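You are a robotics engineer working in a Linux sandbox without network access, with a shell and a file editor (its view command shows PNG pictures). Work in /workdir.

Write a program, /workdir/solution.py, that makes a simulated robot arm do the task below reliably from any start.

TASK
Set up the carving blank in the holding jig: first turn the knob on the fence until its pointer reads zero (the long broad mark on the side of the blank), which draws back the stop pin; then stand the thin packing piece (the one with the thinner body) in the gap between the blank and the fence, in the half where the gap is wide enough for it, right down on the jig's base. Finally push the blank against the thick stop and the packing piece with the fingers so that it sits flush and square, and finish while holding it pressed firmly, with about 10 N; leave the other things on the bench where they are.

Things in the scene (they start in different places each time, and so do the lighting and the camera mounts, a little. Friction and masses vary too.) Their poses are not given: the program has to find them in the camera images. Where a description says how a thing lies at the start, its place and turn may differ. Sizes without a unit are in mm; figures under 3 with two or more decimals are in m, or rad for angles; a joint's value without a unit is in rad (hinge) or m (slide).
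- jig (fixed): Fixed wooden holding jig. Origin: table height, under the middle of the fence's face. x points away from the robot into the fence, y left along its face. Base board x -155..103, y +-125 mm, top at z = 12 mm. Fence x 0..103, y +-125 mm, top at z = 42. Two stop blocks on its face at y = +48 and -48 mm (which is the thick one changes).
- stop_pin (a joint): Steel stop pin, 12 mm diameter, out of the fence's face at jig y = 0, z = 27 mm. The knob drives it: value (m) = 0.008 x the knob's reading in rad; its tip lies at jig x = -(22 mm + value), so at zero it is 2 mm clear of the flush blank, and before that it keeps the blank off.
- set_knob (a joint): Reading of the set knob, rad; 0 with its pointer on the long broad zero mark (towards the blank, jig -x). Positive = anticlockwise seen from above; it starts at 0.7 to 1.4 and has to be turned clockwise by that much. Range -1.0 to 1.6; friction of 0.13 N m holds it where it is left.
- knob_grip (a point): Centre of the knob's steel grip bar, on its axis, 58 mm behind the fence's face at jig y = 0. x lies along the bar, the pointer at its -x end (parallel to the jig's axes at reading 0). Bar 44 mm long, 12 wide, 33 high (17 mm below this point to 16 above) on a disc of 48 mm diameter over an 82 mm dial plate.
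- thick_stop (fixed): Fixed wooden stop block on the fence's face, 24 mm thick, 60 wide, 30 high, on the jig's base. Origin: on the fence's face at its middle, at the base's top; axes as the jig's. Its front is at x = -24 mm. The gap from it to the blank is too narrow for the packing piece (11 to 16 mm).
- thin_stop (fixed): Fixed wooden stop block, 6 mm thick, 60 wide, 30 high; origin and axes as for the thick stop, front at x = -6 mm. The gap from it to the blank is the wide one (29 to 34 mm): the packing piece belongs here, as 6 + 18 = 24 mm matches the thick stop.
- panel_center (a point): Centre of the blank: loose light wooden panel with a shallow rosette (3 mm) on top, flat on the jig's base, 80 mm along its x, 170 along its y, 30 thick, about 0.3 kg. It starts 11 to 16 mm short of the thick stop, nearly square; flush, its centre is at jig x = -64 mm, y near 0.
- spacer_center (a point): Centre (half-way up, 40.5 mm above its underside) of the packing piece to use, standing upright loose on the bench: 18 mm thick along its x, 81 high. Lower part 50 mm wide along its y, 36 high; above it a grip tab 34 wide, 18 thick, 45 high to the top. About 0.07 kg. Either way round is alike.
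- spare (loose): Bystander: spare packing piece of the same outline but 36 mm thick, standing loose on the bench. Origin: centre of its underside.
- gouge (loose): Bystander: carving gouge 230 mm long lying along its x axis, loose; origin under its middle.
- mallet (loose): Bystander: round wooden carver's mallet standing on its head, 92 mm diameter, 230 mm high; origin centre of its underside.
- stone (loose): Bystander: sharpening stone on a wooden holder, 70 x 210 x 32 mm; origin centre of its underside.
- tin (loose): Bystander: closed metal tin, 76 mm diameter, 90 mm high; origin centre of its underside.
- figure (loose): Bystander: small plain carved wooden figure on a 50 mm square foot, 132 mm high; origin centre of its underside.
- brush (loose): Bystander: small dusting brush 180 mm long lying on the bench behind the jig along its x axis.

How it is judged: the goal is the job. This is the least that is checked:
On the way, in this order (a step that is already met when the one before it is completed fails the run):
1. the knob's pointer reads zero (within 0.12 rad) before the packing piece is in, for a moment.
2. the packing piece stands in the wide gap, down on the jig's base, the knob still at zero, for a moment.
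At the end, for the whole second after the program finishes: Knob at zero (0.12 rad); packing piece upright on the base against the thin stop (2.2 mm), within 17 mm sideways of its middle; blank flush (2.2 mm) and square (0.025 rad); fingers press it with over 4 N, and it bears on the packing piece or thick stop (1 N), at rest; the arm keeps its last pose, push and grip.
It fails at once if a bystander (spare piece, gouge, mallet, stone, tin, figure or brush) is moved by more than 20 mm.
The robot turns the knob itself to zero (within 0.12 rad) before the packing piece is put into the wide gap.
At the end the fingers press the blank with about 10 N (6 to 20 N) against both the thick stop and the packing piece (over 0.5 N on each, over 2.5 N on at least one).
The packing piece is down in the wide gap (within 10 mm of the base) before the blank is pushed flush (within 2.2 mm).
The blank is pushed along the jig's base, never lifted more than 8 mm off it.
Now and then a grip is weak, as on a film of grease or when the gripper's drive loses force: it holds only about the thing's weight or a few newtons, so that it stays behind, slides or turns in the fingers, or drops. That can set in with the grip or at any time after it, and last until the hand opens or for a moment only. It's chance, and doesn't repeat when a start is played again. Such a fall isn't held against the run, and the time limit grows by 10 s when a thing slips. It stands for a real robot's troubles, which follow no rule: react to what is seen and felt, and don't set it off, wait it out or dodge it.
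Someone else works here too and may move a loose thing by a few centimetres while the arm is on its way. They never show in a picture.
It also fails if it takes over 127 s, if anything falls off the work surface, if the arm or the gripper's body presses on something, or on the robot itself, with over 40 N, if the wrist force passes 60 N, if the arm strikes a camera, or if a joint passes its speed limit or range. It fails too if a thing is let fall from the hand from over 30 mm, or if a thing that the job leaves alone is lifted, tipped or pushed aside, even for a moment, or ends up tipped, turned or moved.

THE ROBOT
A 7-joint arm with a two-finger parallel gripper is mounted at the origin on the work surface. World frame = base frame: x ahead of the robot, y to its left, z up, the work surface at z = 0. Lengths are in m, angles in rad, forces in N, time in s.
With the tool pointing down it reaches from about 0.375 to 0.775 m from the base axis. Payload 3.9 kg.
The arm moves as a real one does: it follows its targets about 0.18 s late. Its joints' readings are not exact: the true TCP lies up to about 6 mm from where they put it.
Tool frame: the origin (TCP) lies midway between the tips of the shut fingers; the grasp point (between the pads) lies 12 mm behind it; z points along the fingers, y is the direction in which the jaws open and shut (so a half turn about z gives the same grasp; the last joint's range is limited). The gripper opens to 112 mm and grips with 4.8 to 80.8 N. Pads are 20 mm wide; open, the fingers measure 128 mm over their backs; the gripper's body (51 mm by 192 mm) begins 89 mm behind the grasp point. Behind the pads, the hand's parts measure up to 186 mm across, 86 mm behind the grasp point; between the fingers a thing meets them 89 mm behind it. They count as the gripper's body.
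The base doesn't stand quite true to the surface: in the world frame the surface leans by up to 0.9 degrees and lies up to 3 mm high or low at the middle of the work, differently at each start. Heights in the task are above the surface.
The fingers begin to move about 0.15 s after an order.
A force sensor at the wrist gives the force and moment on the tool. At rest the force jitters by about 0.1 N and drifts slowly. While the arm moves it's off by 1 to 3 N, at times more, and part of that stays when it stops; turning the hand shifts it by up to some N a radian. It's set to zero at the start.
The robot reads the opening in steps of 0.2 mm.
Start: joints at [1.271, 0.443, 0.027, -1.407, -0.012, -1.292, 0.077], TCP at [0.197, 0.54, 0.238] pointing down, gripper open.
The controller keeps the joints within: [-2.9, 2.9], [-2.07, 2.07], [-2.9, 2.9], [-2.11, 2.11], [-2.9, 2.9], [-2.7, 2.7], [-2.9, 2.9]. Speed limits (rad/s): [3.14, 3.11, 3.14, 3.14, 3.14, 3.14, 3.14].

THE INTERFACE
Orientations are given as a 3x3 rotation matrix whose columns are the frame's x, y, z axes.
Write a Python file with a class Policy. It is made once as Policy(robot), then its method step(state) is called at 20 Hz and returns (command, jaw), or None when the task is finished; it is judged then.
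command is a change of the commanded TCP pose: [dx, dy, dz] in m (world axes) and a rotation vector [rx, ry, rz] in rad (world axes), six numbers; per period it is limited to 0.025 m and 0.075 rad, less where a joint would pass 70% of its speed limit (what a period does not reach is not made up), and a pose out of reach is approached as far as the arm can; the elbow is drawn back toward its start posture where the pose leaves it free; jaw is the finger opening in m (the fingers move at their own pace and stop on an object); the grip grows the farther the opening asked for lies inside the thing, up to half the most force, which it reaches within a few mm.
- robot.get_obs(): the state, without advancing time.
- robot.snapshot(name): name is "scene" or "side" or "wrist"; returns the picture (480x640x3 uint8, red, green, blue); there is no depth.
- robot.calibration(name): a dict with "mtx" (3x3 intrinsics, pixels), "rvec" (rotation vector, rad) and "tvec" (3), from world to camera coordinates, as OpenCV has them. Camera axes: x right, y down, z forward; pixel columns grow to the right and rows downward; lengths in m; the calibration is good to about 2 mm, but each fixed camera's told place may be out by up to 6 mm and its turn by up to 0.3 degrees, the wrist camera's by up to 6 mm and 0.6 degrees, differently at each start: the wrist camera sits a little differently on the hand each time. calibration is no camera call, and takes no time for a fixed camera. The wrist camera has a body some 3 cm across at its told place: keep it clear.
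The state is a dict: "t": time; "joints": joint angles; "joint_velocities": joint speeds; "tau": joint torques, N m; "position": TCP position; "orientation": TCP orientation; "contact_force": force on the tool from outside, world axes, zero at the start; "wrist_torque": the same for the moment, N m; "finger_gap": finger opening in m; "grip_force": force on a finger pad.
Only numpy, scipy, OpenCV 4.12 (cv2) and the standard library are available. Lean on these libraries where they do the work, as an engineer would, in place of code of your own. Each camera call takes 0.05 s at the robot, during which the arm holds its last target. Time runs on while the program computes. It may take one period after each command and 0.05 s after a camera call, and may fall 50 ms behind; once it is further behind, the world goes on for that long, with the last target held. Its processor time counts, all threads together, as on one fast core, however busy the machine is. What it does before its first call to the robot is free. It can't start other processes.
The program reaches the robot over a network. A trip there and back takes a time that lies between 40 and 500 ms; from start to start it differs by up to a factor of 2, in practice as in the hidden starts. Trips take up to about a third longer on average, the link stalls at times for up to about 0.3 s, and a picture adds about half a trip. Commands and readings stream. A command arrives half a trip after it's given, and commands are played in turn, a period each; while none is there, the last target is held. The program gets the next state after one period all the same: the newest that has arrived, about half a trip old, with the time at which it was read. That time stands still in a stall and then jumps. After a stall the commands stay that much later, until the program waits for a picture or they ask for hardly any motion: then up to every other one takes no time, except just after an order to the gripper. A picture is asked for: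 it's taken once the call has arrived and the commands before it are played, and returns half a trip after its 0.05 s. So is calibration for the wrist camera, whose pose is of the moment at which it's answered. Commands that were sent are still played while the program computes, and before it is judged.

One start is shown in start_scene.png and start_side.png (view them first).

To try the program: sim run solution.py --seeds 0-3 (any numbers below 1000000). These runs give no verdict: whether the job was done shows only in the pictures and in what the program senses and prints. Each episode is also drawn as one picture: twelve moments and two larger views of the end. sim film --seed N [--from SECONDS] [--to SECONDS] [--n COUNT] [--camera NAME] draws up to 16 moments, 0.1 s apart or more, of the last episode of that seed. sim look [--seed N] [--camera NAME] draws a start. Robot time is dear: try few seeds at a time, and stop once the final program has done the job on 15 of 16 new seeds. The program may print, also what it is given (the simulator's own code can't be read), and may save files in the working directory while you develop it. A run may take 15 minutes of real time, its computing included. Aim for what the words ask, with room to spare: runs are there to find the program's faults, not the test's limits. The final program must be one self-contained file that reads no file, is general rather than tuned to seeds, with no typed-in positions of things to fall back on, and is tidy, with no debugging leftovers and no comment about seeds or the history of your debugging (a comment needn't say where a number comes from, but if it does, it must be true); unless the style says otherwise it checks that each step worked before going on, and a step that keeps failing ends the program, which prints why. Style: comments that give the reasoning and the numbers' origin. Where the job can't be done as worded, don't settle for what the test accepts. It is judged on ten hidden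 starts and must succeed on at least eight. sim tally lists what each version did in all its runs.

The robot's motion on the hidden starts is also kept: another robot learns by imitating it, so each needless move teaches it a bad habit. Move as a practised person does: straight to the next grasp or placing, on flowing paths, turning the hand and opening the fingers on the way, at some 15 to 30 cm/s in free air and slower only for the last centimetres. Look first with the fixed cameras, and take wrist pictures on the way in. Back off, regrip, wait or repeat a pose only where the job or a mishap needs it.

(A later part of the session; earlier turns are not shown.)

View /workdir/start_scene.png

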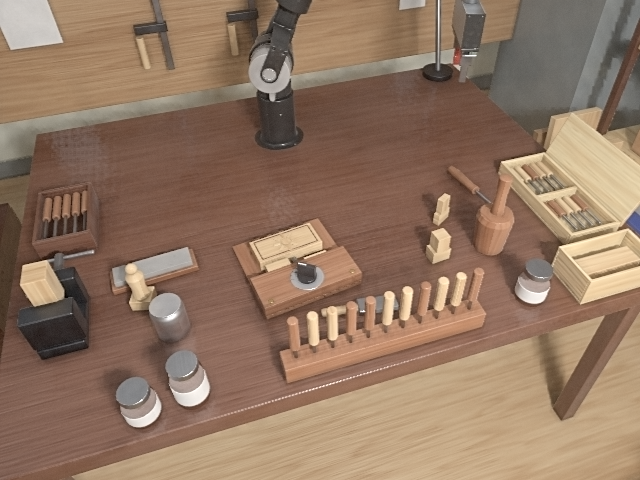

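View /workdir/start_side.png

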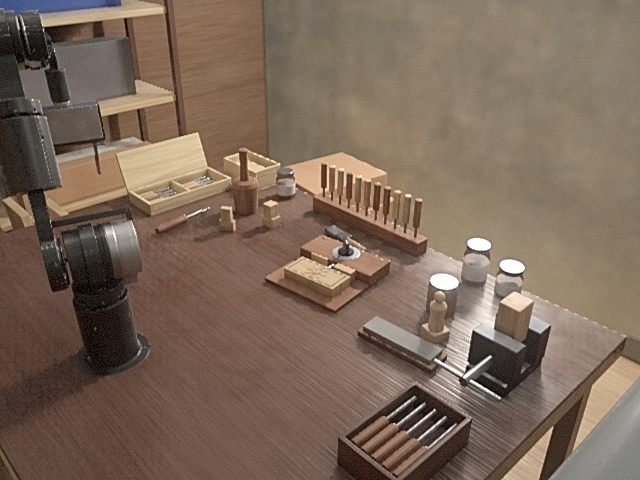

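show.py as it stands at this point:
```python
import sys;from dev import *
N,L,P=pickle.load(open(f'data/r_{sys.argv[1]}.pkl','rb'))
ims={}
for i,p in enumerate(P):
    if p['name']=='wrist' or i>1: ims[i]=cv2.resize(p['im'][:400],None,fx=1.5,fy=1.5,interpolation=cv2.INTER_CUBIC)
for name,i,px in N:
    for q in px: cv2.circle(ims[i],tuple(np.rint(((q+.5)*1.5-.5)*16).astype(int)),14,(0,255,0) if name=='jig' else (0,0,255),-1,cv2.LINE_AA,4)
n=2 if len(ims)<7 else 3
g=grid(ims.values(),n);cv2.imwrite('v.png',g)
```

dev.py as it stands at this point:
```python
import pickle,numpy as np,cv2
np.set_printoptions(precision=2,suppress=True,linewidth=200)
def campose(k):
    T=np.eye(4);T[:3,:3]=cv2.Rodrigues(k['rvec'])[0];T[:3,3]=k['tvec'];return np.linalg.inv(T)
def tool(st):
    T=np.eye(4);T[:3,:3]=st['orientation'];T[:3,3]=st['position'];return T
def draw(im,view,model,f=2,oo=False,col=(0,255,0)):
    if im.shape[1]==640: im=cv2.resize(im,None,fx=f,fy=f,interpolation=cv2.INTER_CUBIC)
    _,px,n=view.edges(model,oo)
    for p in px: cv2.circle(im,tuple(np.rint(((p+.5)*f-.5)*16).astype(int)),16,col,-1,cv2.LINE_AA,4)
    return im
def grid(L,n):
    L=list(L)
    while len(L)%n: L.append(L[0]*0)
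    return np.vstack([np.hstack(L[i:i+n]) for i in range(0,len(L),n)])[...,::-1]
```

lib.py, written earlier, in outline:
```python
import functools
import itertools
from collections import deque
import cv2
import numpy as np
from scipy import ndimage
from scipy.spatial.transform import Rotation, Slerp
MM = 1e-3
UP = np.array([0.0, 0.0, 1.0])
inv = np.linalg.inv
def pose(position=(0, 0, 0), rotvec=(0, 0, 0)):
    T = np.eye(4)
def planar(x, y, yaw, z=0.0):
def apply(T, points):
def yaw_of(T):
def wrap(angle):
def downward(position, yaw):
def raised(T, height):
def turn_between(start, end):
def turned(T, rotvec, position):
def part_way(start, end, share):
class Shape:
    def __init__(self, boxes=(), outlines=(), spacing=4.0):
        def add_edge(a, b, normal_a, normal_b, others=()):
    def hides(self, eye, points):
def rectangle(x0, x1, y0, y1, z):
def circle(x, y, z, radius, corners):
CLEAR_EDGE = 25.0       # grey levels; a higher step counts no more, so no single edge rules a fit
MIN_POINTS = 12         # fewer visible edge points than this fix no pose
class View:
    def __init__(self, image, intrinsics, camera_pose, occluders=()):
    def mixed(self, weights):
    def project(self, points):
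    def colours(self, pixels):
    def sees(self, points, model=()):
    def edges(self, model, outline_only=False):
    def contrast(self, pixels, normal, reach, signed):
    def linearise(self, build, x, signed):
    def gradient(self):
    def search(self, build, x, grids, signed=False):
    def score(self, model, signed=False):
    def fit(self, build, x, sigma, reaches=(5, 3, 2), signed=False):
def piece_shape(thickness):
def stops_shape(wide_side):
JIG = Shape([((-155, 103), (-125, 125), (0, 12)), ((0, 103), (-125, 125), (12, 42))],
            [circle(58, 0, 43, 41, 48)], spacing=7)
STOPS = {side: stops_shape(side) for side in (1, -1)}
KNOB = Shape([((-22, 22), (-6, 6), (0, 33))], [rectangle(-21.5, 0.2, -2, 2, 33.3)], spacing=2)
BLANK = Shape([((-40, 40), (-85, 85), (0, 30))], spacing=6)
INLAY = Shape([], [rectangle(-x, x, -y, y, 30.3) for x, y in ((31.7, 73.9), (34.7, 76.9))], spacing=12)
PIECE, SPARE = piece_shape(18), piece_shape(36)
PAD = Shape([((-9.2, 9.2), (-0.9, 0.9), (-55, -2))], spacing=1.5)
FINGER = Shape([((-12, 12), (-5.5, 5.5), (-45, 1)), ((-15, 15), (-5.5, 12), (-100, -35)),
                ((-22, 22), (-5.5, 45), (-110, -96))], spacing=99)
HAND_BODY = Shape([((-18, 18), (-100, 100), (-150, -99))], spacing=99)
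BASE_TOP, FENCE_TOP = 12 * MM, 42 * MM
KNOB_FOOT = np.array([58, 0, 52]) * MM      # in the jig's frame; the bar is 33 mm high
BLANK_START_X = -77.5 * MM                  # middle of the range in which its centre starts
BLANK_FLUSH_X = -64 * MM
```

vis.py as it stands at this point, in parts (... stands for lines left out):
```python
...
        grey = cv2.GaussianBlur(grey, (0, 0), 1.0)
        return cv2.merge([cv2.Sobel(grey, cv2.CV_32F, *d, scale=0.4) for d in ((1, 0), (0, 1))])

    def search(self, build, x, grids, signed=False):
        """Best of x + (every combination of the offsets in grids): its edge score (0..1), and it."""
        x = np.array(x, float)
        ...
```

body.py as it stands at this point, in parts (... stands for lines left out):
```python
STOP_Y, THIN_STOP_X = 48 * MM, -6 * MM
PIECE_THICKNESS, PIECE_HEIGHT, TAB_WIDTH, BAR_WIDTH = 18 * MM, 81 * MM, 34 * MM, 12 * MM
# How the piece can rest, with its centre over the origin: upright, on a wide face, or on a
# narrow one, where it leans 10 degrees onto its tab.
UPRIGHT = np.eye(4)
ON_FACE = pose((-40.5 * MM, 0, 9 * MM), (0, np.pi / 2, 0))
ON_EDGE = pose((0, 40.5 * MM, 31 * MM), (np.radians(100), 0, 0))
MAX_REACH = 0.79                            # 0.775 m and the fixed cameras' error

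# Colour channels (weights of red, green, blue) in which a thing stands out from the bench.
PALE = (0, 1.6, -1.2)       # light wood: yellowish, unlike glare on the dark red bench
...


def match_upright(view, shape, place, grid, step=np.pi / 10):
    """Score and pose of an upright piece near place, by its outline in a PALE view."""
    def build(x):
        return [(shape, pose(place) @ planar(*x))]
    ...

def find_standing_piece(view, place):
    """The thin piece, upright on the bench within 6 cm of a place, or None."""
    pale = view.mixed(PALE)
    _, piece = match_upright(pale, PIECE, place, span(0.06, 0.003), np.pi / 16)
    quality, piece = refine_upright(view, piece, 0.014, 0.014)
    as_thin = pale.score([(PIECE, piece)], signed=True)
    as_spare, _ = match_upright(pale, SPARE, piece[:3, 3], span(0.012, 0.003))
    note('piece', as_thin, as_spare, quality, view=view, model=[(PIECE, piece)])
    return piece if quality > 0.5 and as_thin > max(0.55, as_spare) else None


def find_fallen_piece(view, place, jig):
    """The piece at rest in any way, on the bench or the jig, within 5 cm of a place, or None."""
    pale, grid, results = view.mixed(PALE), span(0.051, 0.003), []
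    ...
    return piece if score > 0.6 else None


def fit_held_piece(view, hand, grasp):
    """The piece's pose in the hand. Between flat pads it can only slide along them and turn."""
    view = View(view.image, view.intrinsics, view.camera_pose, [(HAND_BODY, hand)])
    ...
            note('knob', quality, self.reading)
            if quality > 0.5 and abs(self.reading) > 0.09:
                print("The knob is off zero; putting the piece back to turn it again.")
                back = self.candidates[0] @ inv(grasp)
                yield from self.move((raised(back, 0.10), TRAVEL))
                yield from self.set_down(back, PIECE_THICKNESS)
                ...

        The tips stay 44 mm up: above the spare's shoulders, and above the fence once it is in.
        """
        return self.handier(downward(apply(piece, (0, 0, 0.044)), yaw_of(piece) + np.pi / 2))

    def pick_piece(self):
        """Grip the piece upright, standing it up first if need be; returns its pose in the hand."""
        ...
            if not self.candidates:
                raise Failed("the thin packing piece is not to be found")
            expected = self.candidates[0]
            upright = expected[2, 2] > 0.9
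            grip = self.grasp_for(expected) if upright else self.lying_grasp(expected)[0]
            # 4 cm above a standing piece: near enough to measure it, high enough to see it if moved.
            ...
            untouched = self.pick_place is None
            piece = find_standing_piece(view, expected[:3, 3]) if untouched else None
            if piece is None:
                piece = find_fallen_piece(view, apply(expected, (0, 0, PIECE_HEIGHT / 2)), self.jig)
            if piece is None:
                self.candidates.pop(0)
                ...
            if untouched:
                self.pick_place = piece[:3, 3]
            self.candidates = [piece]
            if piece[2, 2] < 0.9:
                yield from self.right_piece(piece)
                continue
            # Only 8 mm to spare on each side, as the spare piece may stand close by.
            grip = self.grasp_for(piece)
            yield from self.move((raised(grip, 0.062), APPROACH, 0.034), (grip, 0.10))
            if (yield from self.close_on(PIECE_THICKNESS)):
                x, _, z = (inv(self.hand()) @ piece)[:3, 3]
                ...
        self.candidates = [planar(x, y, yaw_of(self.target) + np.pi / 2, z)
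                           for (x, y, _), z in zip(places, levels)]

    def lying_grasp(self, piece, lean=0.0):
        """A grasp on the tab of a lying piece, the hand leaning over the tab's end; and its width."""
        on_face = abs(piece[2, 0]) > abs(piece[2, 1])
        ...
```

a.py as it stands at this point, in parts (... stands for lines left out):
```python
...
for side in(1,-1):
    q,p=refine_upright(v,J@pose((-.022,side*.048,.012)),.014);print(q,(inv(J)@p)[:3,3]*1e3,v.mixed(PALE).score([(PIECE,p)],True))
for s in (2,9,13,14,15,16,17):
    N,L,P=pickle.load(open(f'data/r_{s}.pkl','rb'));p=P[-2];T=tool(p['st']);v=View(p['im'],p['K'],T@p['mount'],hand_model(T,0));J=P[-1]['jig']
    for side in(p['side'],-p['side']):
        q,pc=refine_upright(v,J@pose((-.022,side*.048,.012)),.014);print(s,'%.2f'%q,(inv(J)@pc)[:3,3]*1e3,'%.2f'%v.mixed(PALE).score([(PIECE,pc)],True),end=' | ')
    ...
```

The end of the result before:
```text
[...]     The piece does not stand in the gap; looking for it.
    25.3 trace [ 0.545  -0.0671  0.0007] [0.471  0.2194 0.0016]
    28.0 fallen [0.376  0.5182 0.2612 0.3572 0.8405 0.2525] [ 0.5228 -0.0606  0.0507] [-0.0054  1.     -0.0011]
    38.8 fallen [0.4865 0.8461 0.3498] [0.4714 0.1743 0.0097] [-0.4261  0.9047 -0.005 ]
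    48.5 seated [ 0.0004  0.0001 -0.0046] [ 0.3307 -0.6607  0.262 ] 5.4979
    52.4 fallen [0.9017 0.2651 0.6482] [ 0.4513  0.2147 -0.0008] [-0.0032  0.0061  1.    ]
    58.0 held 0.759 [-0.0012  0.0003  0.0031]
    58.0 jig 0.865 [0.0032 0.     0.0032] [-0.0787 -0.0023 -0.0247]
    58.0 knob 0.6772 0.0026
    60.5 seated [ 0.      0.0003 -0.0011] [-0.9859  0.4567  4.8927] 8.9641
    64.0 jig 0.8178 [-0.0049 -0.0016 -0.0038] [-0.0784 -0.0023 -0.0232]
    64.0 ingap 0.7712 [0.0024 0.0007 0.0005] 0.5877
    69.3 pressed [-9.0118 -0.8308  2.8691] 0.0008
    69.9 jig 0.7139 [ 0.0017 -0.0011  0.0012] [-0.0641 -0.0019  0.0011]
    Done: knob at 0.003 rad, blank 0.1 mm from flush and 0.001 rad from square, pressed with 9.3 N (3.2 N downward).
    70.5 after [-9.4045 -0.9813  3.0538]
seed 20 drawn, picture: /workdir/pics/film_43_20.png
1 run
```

```bash
cd /workdir; python3 show.py 18; cp v.png v2.png; python3 show.py 19
```

View /workdir/v2.png

View /workdir/v.png

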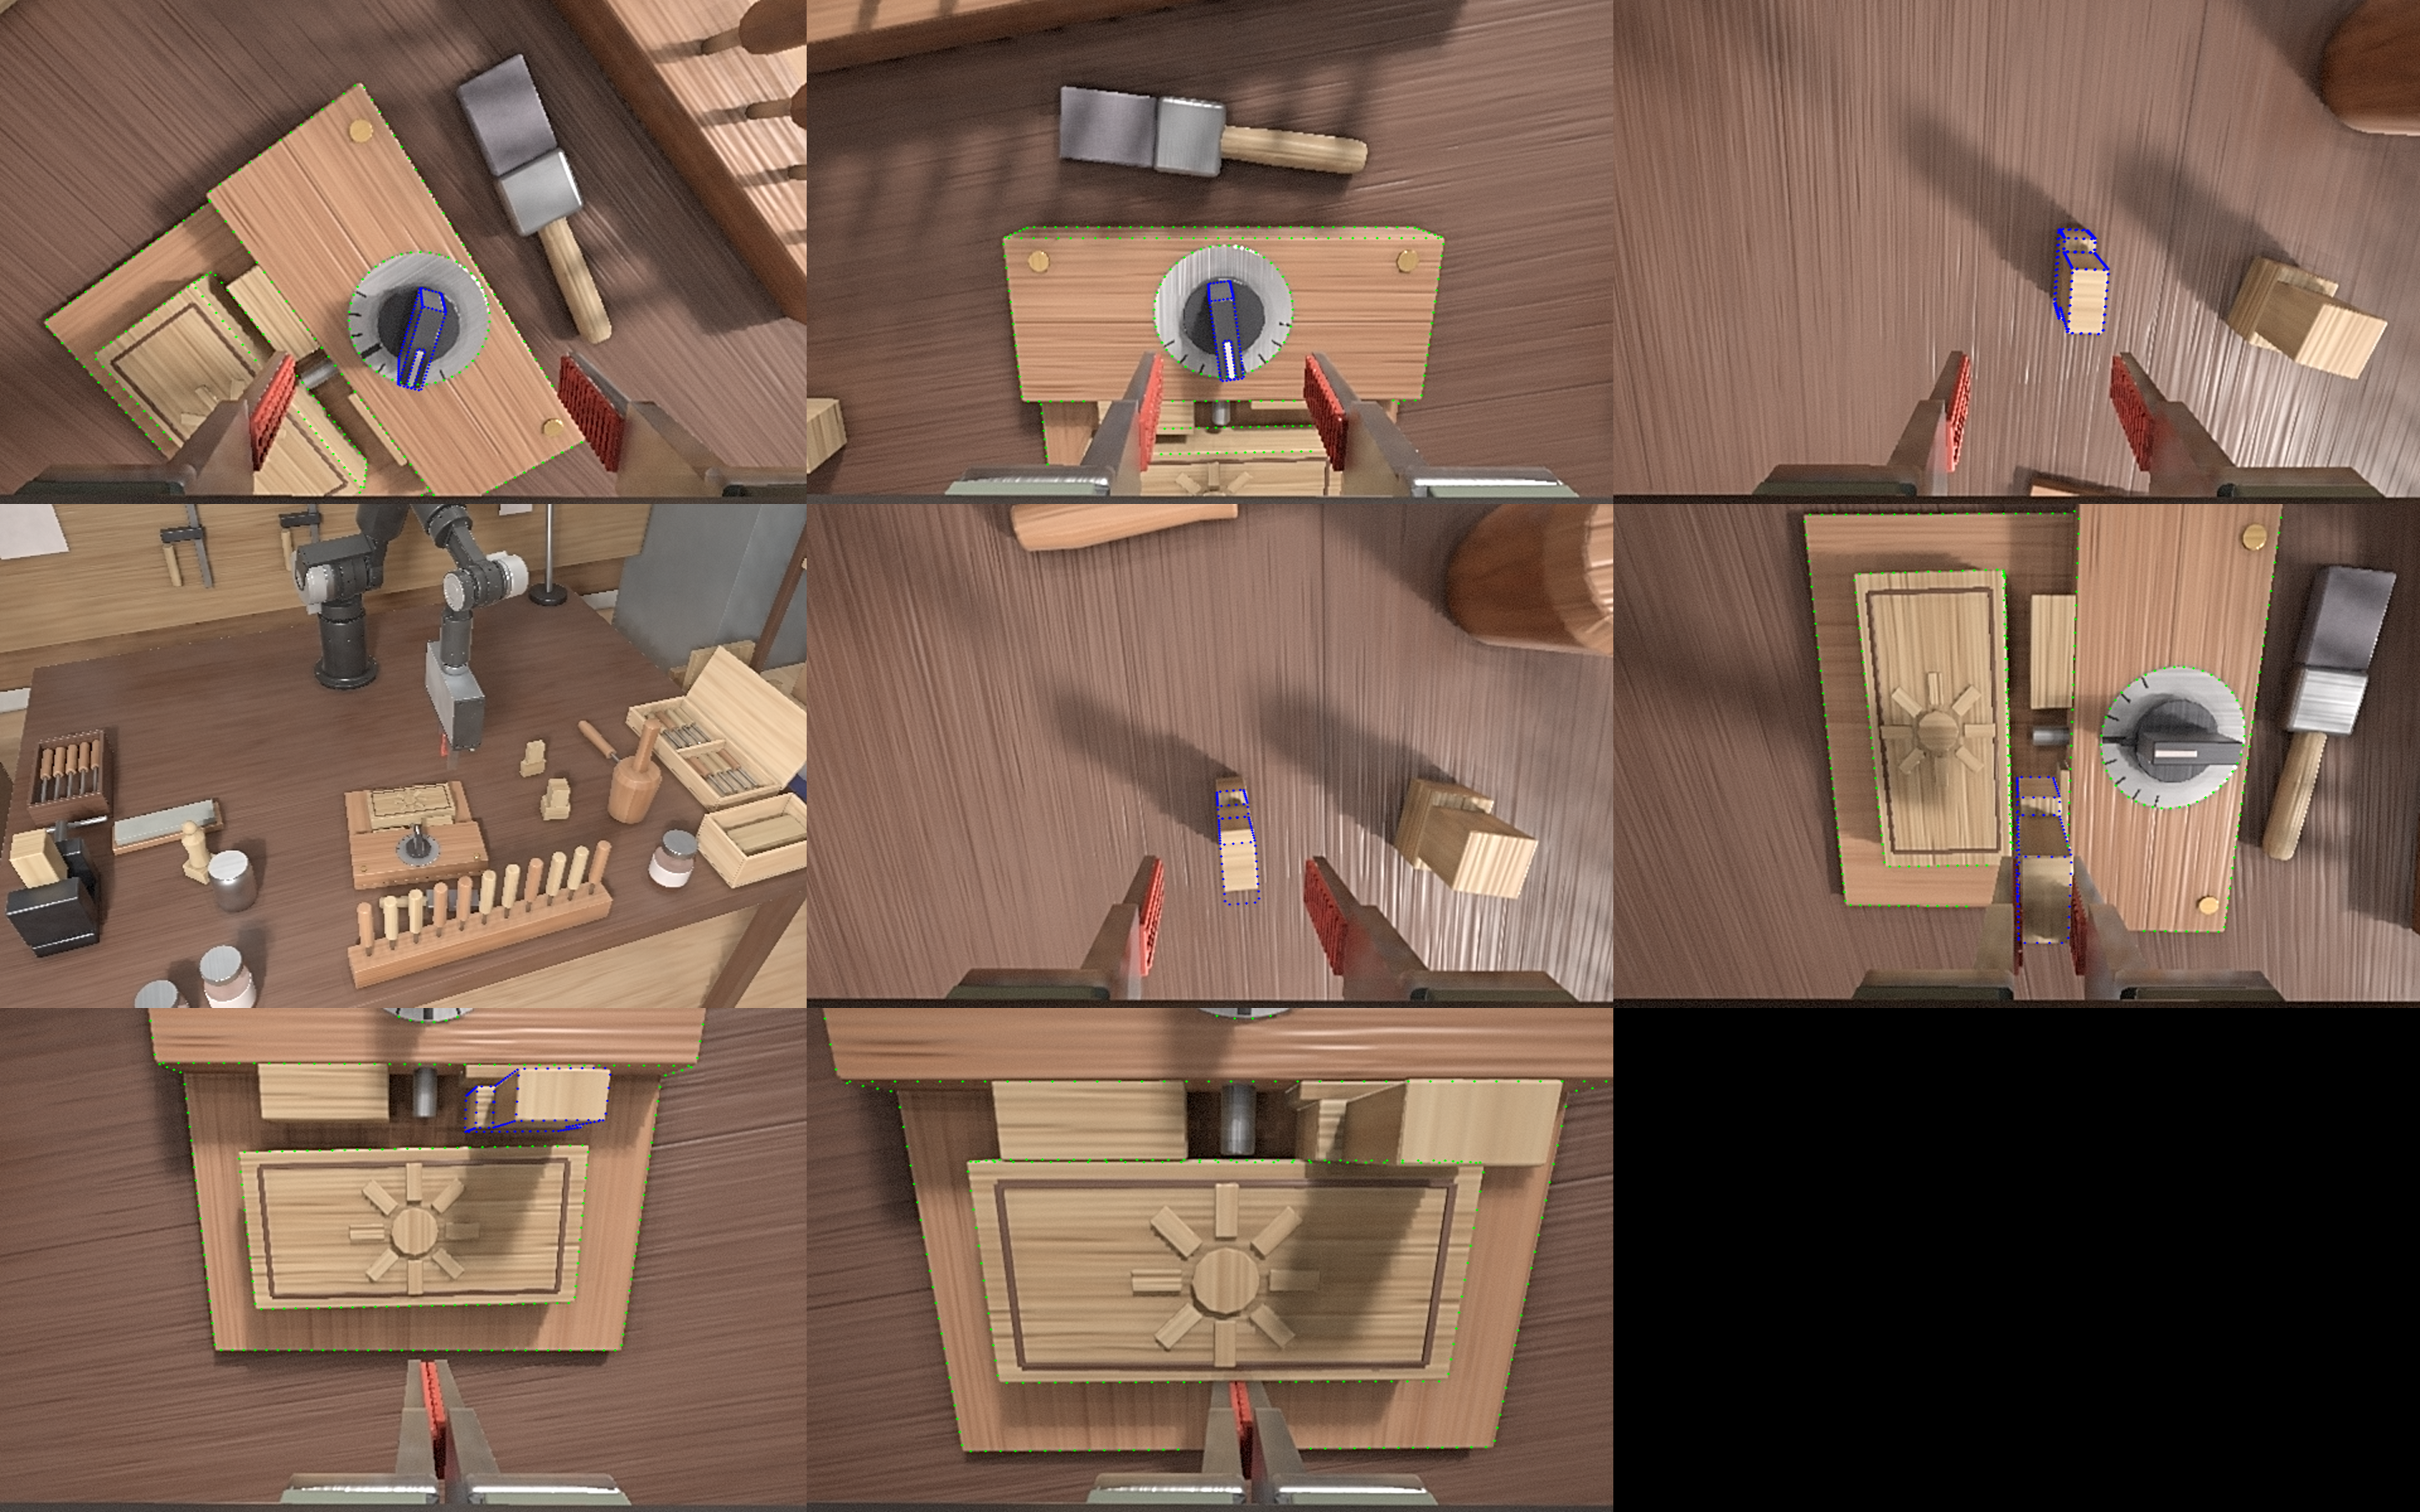

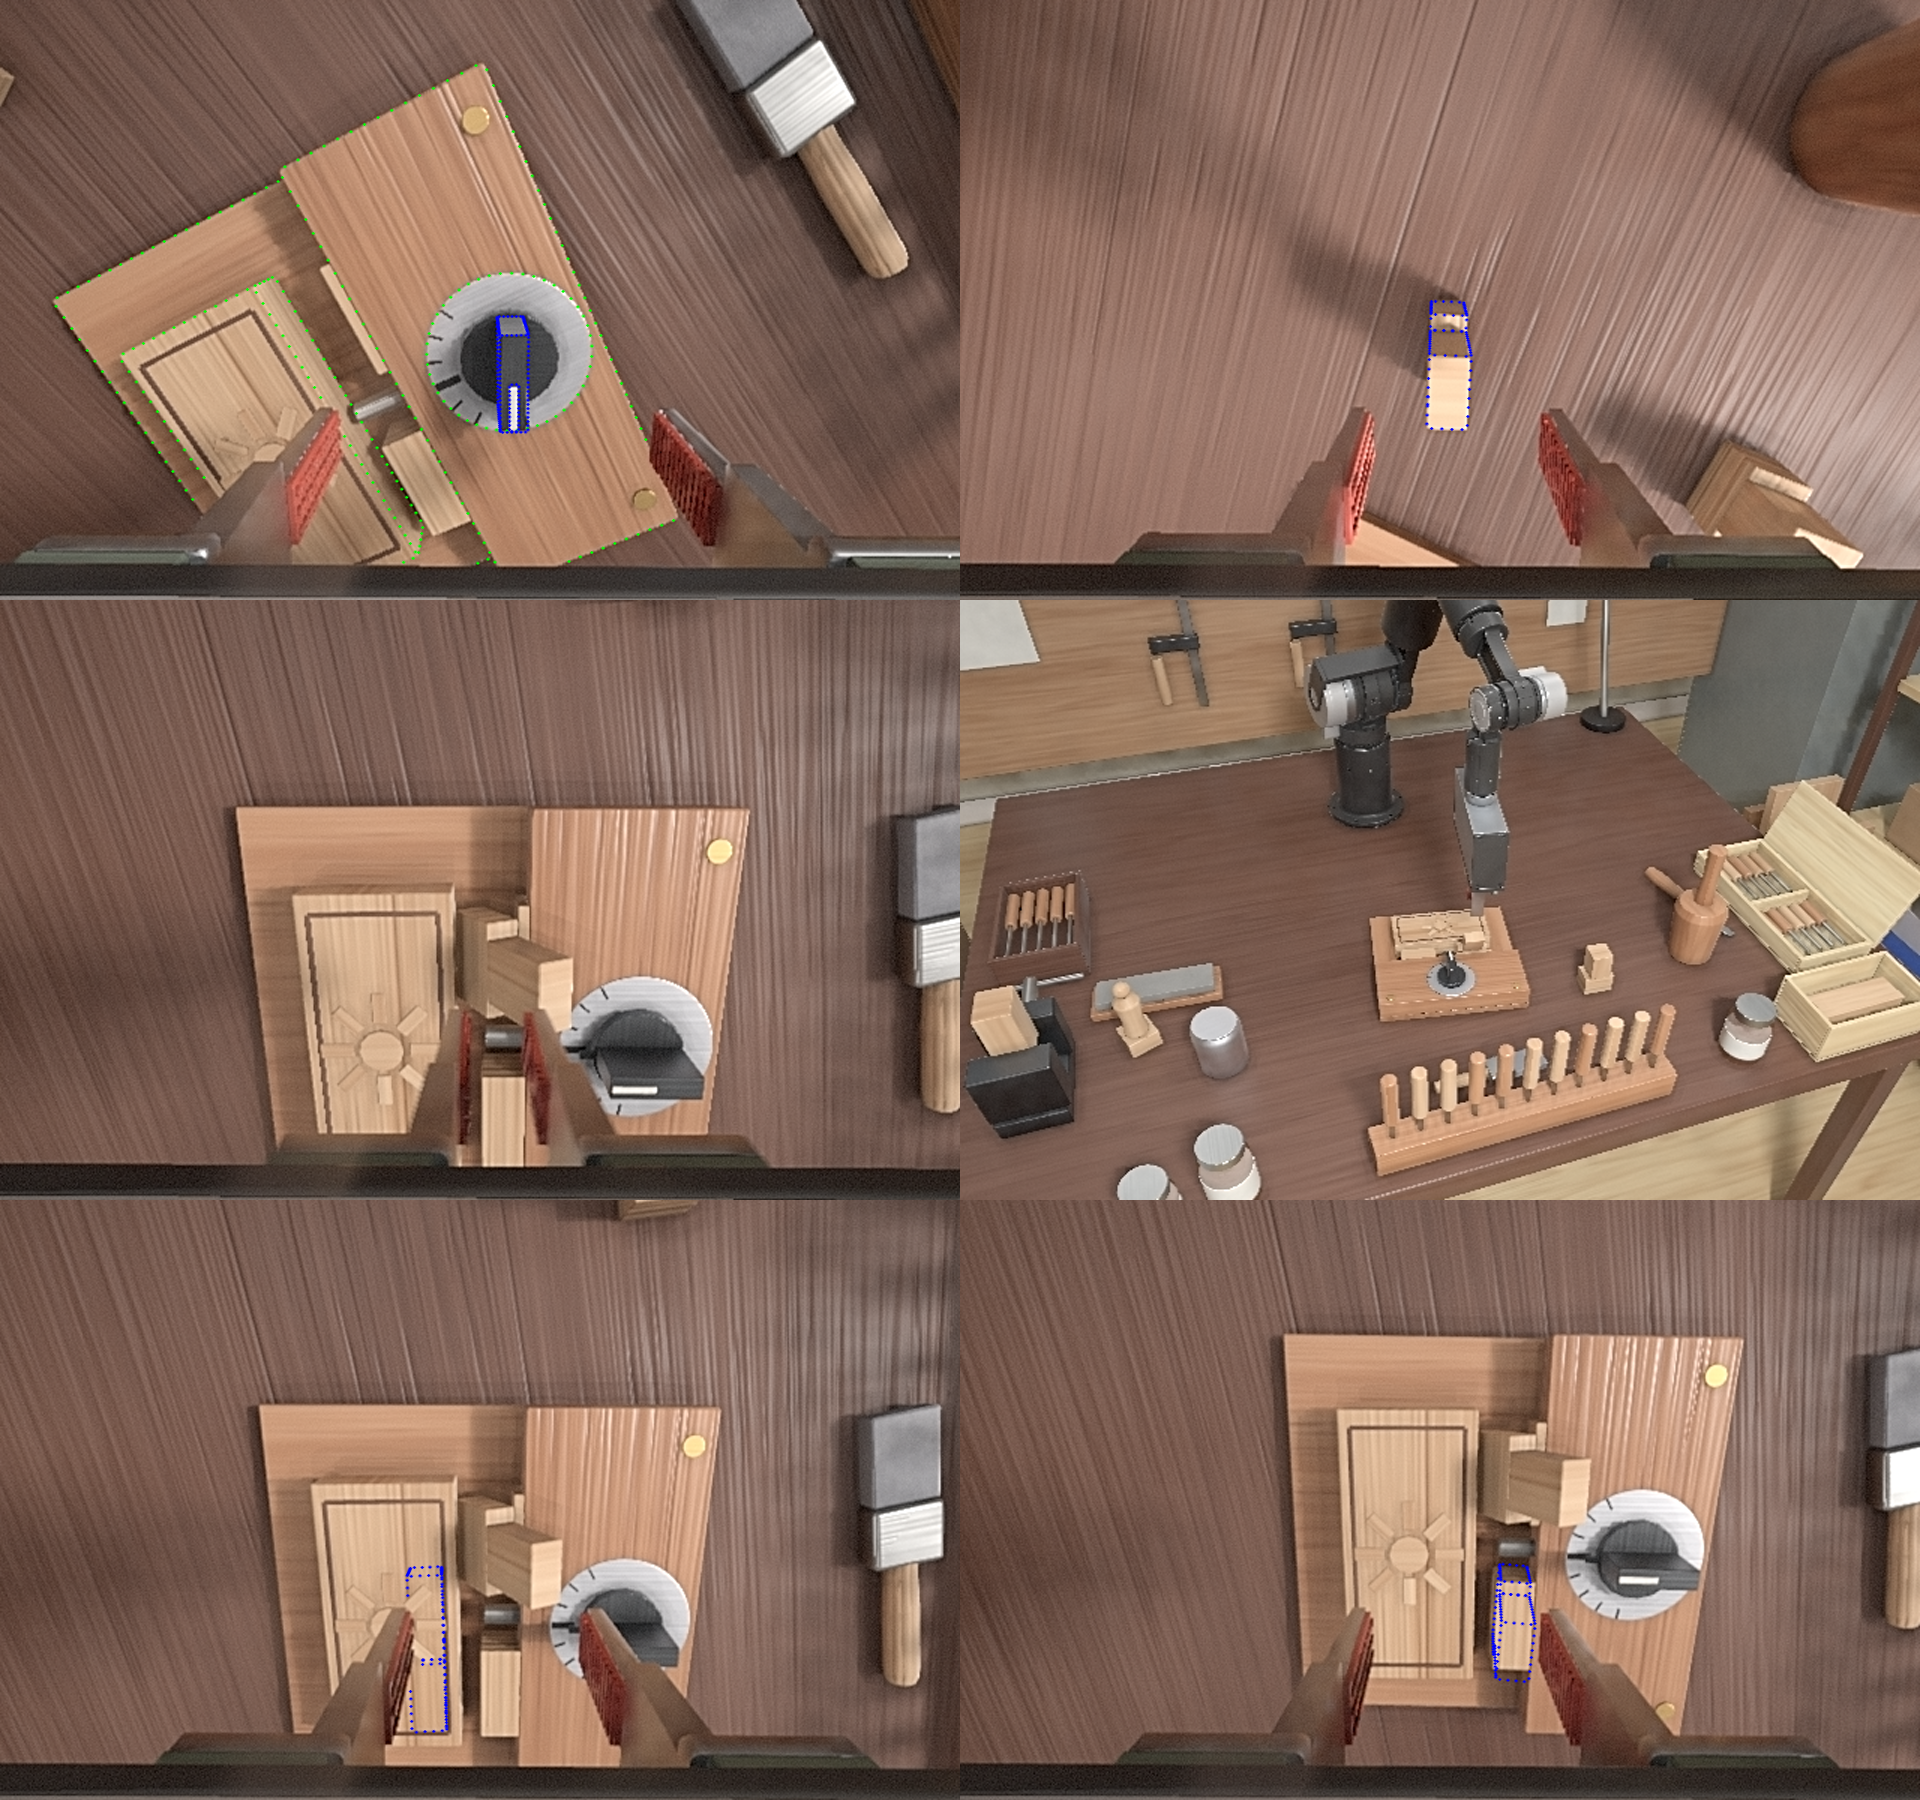

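```bash
cd /workdir; python3 - <<'E'
s=open('vis.py').read()
s=s.replace('''    def search(self''','''    def discount(self, model):
        """Let the edges of things already known count for nothing in search and score."""
        _, pixels, normal = self.edges(model)
        half = 7 * normal[:, ::-1] * (1, -1)
        strokes = np.rint(np.stack([pixels - half, pixels + half], axis=1)).astype(np.int32)
        cv2.polylines(self.gradient, list(strokes), False, (0, 0), 4)

    def search(self''')
open('vis.py','w').write(s)
s=open('body.py').read()
def rep(a,b):
    global s
    assert a in s,a
    s=s.replace(a,b)
def between(a,b,new):
    global s
    i=s.index(a);j=s.index(b,i) if b else len(s);s=s[:i]+new+s[j:]
rep("ORANGE = ","YELLOW = (0, 2, -1.8)       # the same by hue more than brightness, for its shaded sides close up\nORANGE = ")
rep("by its outline in a PALE view","by its outline in a one-channel view")
rep("""    pale = view.mixed(PALE)
    _, piece = match_upright(pale, PIECE, place, span(0.06, 0.003), np.pi / 16)""","""    yellow = view.mixed(YELLOW)
    _, piece = match_upright(yellow, PIECE, place, span(0.06, 0.003), np.pi / 16)""")
rep("as_thin = pale.score","as_thin = yellow.score");rep("match_upright(pale, SPARE","match_upright(yellow, SPARE")
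rep("# narrow one, where it leans 10 degrees onto its tab.","# narrow one, where it leans 10 degrees onto its tab. In the gap it can also lean on either wall.")
rep("(np.radians(100), 0, 0))\n","(np.radians(100), 0, 0))\nLEANING = pose((-15 * MM, 0, 3.5 * MM), (0, 0.38, 0))\n")
between("def find_fallen_piece","def fit_held_piece",'''def find_fallen_piece(view, place, jig, known):
    """The piece at rest in any way, on the bench or the jig, within 5 cm of a place, or None."""
    ways = []
    if not over_jig(jig, place, -0.05):
        ways += [(0.0, rest) for rest in (UPRIGHT, ON_FACE, ON_EDGE)]
    if over_jig(jig, place, 0.05):
        ways += [(BASE_TOP, LEANING), *itertools.product((BASE_TOP, FENCE_TOP), (UPRIGHT, ON_FACE, ON_EDGE))]
    view.discount(known)
    yellow, pale = view.mixed(YELLOW), view.mixed(PALE)
    wide, near, results = span(0.051, 0.003), span(0.009, 0.001), []
    for level, rest in ways:
        def build(x):
            # x: place and turn, then height and tilt, which are free to differ a little.
            return [(PIECE, pose((place[0], place[1], jig[2, 3] + level + x[3]))
                     @ planar(*x[:3]) @ pose(rotvec=(x[4], x[5], 0)) @ rest)]

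        def flat(x):
            return build(np.r_[x, 0, 0, 0])

        # On the bench its outline stands out; on the jig's wood only its edges tell.
        coarse, signed = (view, False) if level else (yellow, True)
        _, x = best_of(coarse.search(flat, (0, 0, turn), [wide, wide, [0]], signed)
                       for turn in np.arange(0, np.pi if rest is UPRIGHT else 2 * np.pi, np.pi / 16))
        _, x = view.search(flat, x, [near, near, span(0.09, 0.03)])
        sigma = (0.1, 0.1, 9, 0.002, 0.02, 0.1 if rest is LEANING else 0.02)
        quality, x = view.fit(build, np.r_[x, 0, 0, 0], sigma, (4, 3, 2, 2))
        outline = (pale if level else yellow).score(build(x), signed=True)
        results.append(((quality + view.score(build(x)) + outline) / 3, build(x)[0][1]))
    score, piece = best_of(results)
    note('fallen', [r[0] for r in results], piece[:3, 3], piece[:3, 2], view=view, model=[(PIECE, piece)])
    return piece if score > 0.52 else None


''')
rep("""                piece = find_fallen_piece(view, apply(expected, (0, 0, PIECE_HEIGHT / 2)), self.jig)""","""                piece = self.find_fallen(view, apply(expected, (0, 0, PIECE_HEIGHT / 2)))""")
rep("    def lying_grasp(",'''    def find_fallen(self, view, place):
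        if over_jig(self.jig, place, 0):
            self.refit_jig(view)        # the fall may have shifted the blank
        blank = blank_pose(self.jig, self.blank)
        known = [(JIG, self.jig), (STOPS[self.wide_side], self.jig), (BLANK, blank), (INLAY, blank)]
        return find_fallen_piece(view, place, self.jig, known)

    def lying_grasp(''')
rep('''        """
        return self.handier(downward(apply(piece, (0, 0, 0.044)), yaw_of(piece) + np.pi / 2))''','''        If it leans, so does the hand, and it grips higher by what the lower finger then dips.
        """
        height = 0.044 + 0.03 * np.linalg.norm(piece[:2, 2])
        return self.handier(piece @ downward((0, 0, height), np.pi / 2))''')
rep("self.move((raised(grip, 0.062), APPROACH, 0.034), (grip, 0.10))","self.move((grip @ pose((0, 0, -0.062)), APPROACH, 0.034), (grip, 0.10))")
rep("expected[2, 2] > 0.9","expected[2, 2] > 0.7");rep("piece[2, 2] < 0.9","piece[2, 2] < 0.7")
rep("back = self.candidates[0] @ inv(grasp)","back = pose(self.pick_place, (0, 0, yaw_of(self.candidates[0]))) @ inv(grasp)")
open('body.py','w').write(s)
E
cat vis.py body.py > lib.py; cat > a.py <<'E'
from dev import *; import lib,time; from lib import *
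last=[]
def nt(n,*a,**k): print('  ',n,*[np.round(np.array(x,float),2) for x in a]); last[:]=[k.get('model')]
lib.note=nt
def V(P,i): p=P[i];T=tool(p['st']);return View(p['im'],p['K'],T@P[3]['mount'],hand_model(T,p['st']['finger_gap'])),T
for s in list(range(1,21)):
    N,L,P=pickle.load(open(f'data/r_{s}.pkl','rb'));print(s,end='')
    i=[n[1] for n in N if n[0]=='piece'][0];v,T=V(P,i);find_standing_piece(v,np.r_[T[:2,3],P[i]['jig'][2,3]])
out=[]
for s in (17,18,19,20):
    N,L,P=pickle.load(open(f'data/r_{s}.pkl','rb'))
    for i in [n[1] for n in N if n[0]=='fallen']:
        v,T=V(P,i);p=P[i];J,b=p['jig'],p['blank'];t=time.process_time()
        if over_jig(J,T[:3,3],0): q,J,b=fit_jig(v,J,b,p['side'])
        B=blank_pose(J,b);print(s,end='')
        find_fallen_piece(v,T[:3,3],J,[(JIG,J),(STOPS[p['side']],J),(BLANK,B),(INLAY,B)]);print('      %.1fs'%(time.process_time()-t))
        out.append(draw(p['im'],v,last[0],2,col=(0,0,255))[200:700,400:900])
cv2.imwrite('v.png',grid(out,4))
E
OMP_NUM_THREADS=1 python3 a.py
```

View /workdir/v.png

```text
1   piece 0.76 0.41 0.81
2   piece 0.74 0.43 0.71
3   piece 0.91 0.47 0.74
4   piece 0.92 0.45 0.92
5   piece 0.84 0.39 0.71
6   piece 0.85 0.44 0.85
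7   piece 0.9 0.45 0.77
8   piece 0.9 0.43 0.75
9   piece 0.86 0.45 0.68
10   piece 0.96 0.48 0.92
11   piece 0.94 0.46 0.75
12   piece 0.79 0.39 0.85
13   piece 0.86 0.46 0.75
14   piece 0.74 0.11 0.79
15   piece 0.9 0.45 0.92
16   piece 0.9 0.5 1.0
17   piece 0.87 0.42 0.9
18   piece 0.54 0.34 0.66
19   piece 0.74 0.42 0.87
20   piece 0.87 0.43 0.65
17   fallen [0.47 0.91 0.38] [0.52 0.24 0.01] [ 0.99 -0.12  0.  ]
      0.3s
17   fallen [0.52 0.94 0.47] [0.4  0.3  0.01] [ 0.52 -0.85 -0.02]
      0.4s
17   fallen [0.91 0.51 0.64] [0.43 0.27 0.  ] [-0.01 -0.01  1.  ]
      0.3s
18   fallen [0.69 0.39 0.47] [0.53 0.3  0.  ] [-0.01 -0.01  1.  ]
      0.3s
18   fallen [0.81 0.43 0.52] [0.53 0.3  0.  ] [-0.01 -0.01  1.  ]
      0.2s
19   fallen [0.5  0.22 0.21 0.43 0.24 0.27 0.26] [0.57 0.01 0.02] [0.08 0.38 0.92]
      1.1s
19   fallen [0.3  0.32 0.28 0.47 0.43 0.3  0.34] [ 0.51 -0.02  0.05] [ 0.18  0.97 -0.17]
      0.9s
20   fallen [0.23 0.25 0.37 0.33 0.25 0.74 0.3 ] [ 0.52 -0.06  0.05] [-0.01  1.   -0.  ]
      1.0s
20   fallen [0.49 0.86 0.35] [0.47 0.17 0.01] [-0.43  0.9  -0.  ]
      0.3s
20   fallen [0.88 0.42 0.56] [ 0.45  0.21 -0.  ] [-0.01  0.    1.  ]
      0.3s
```

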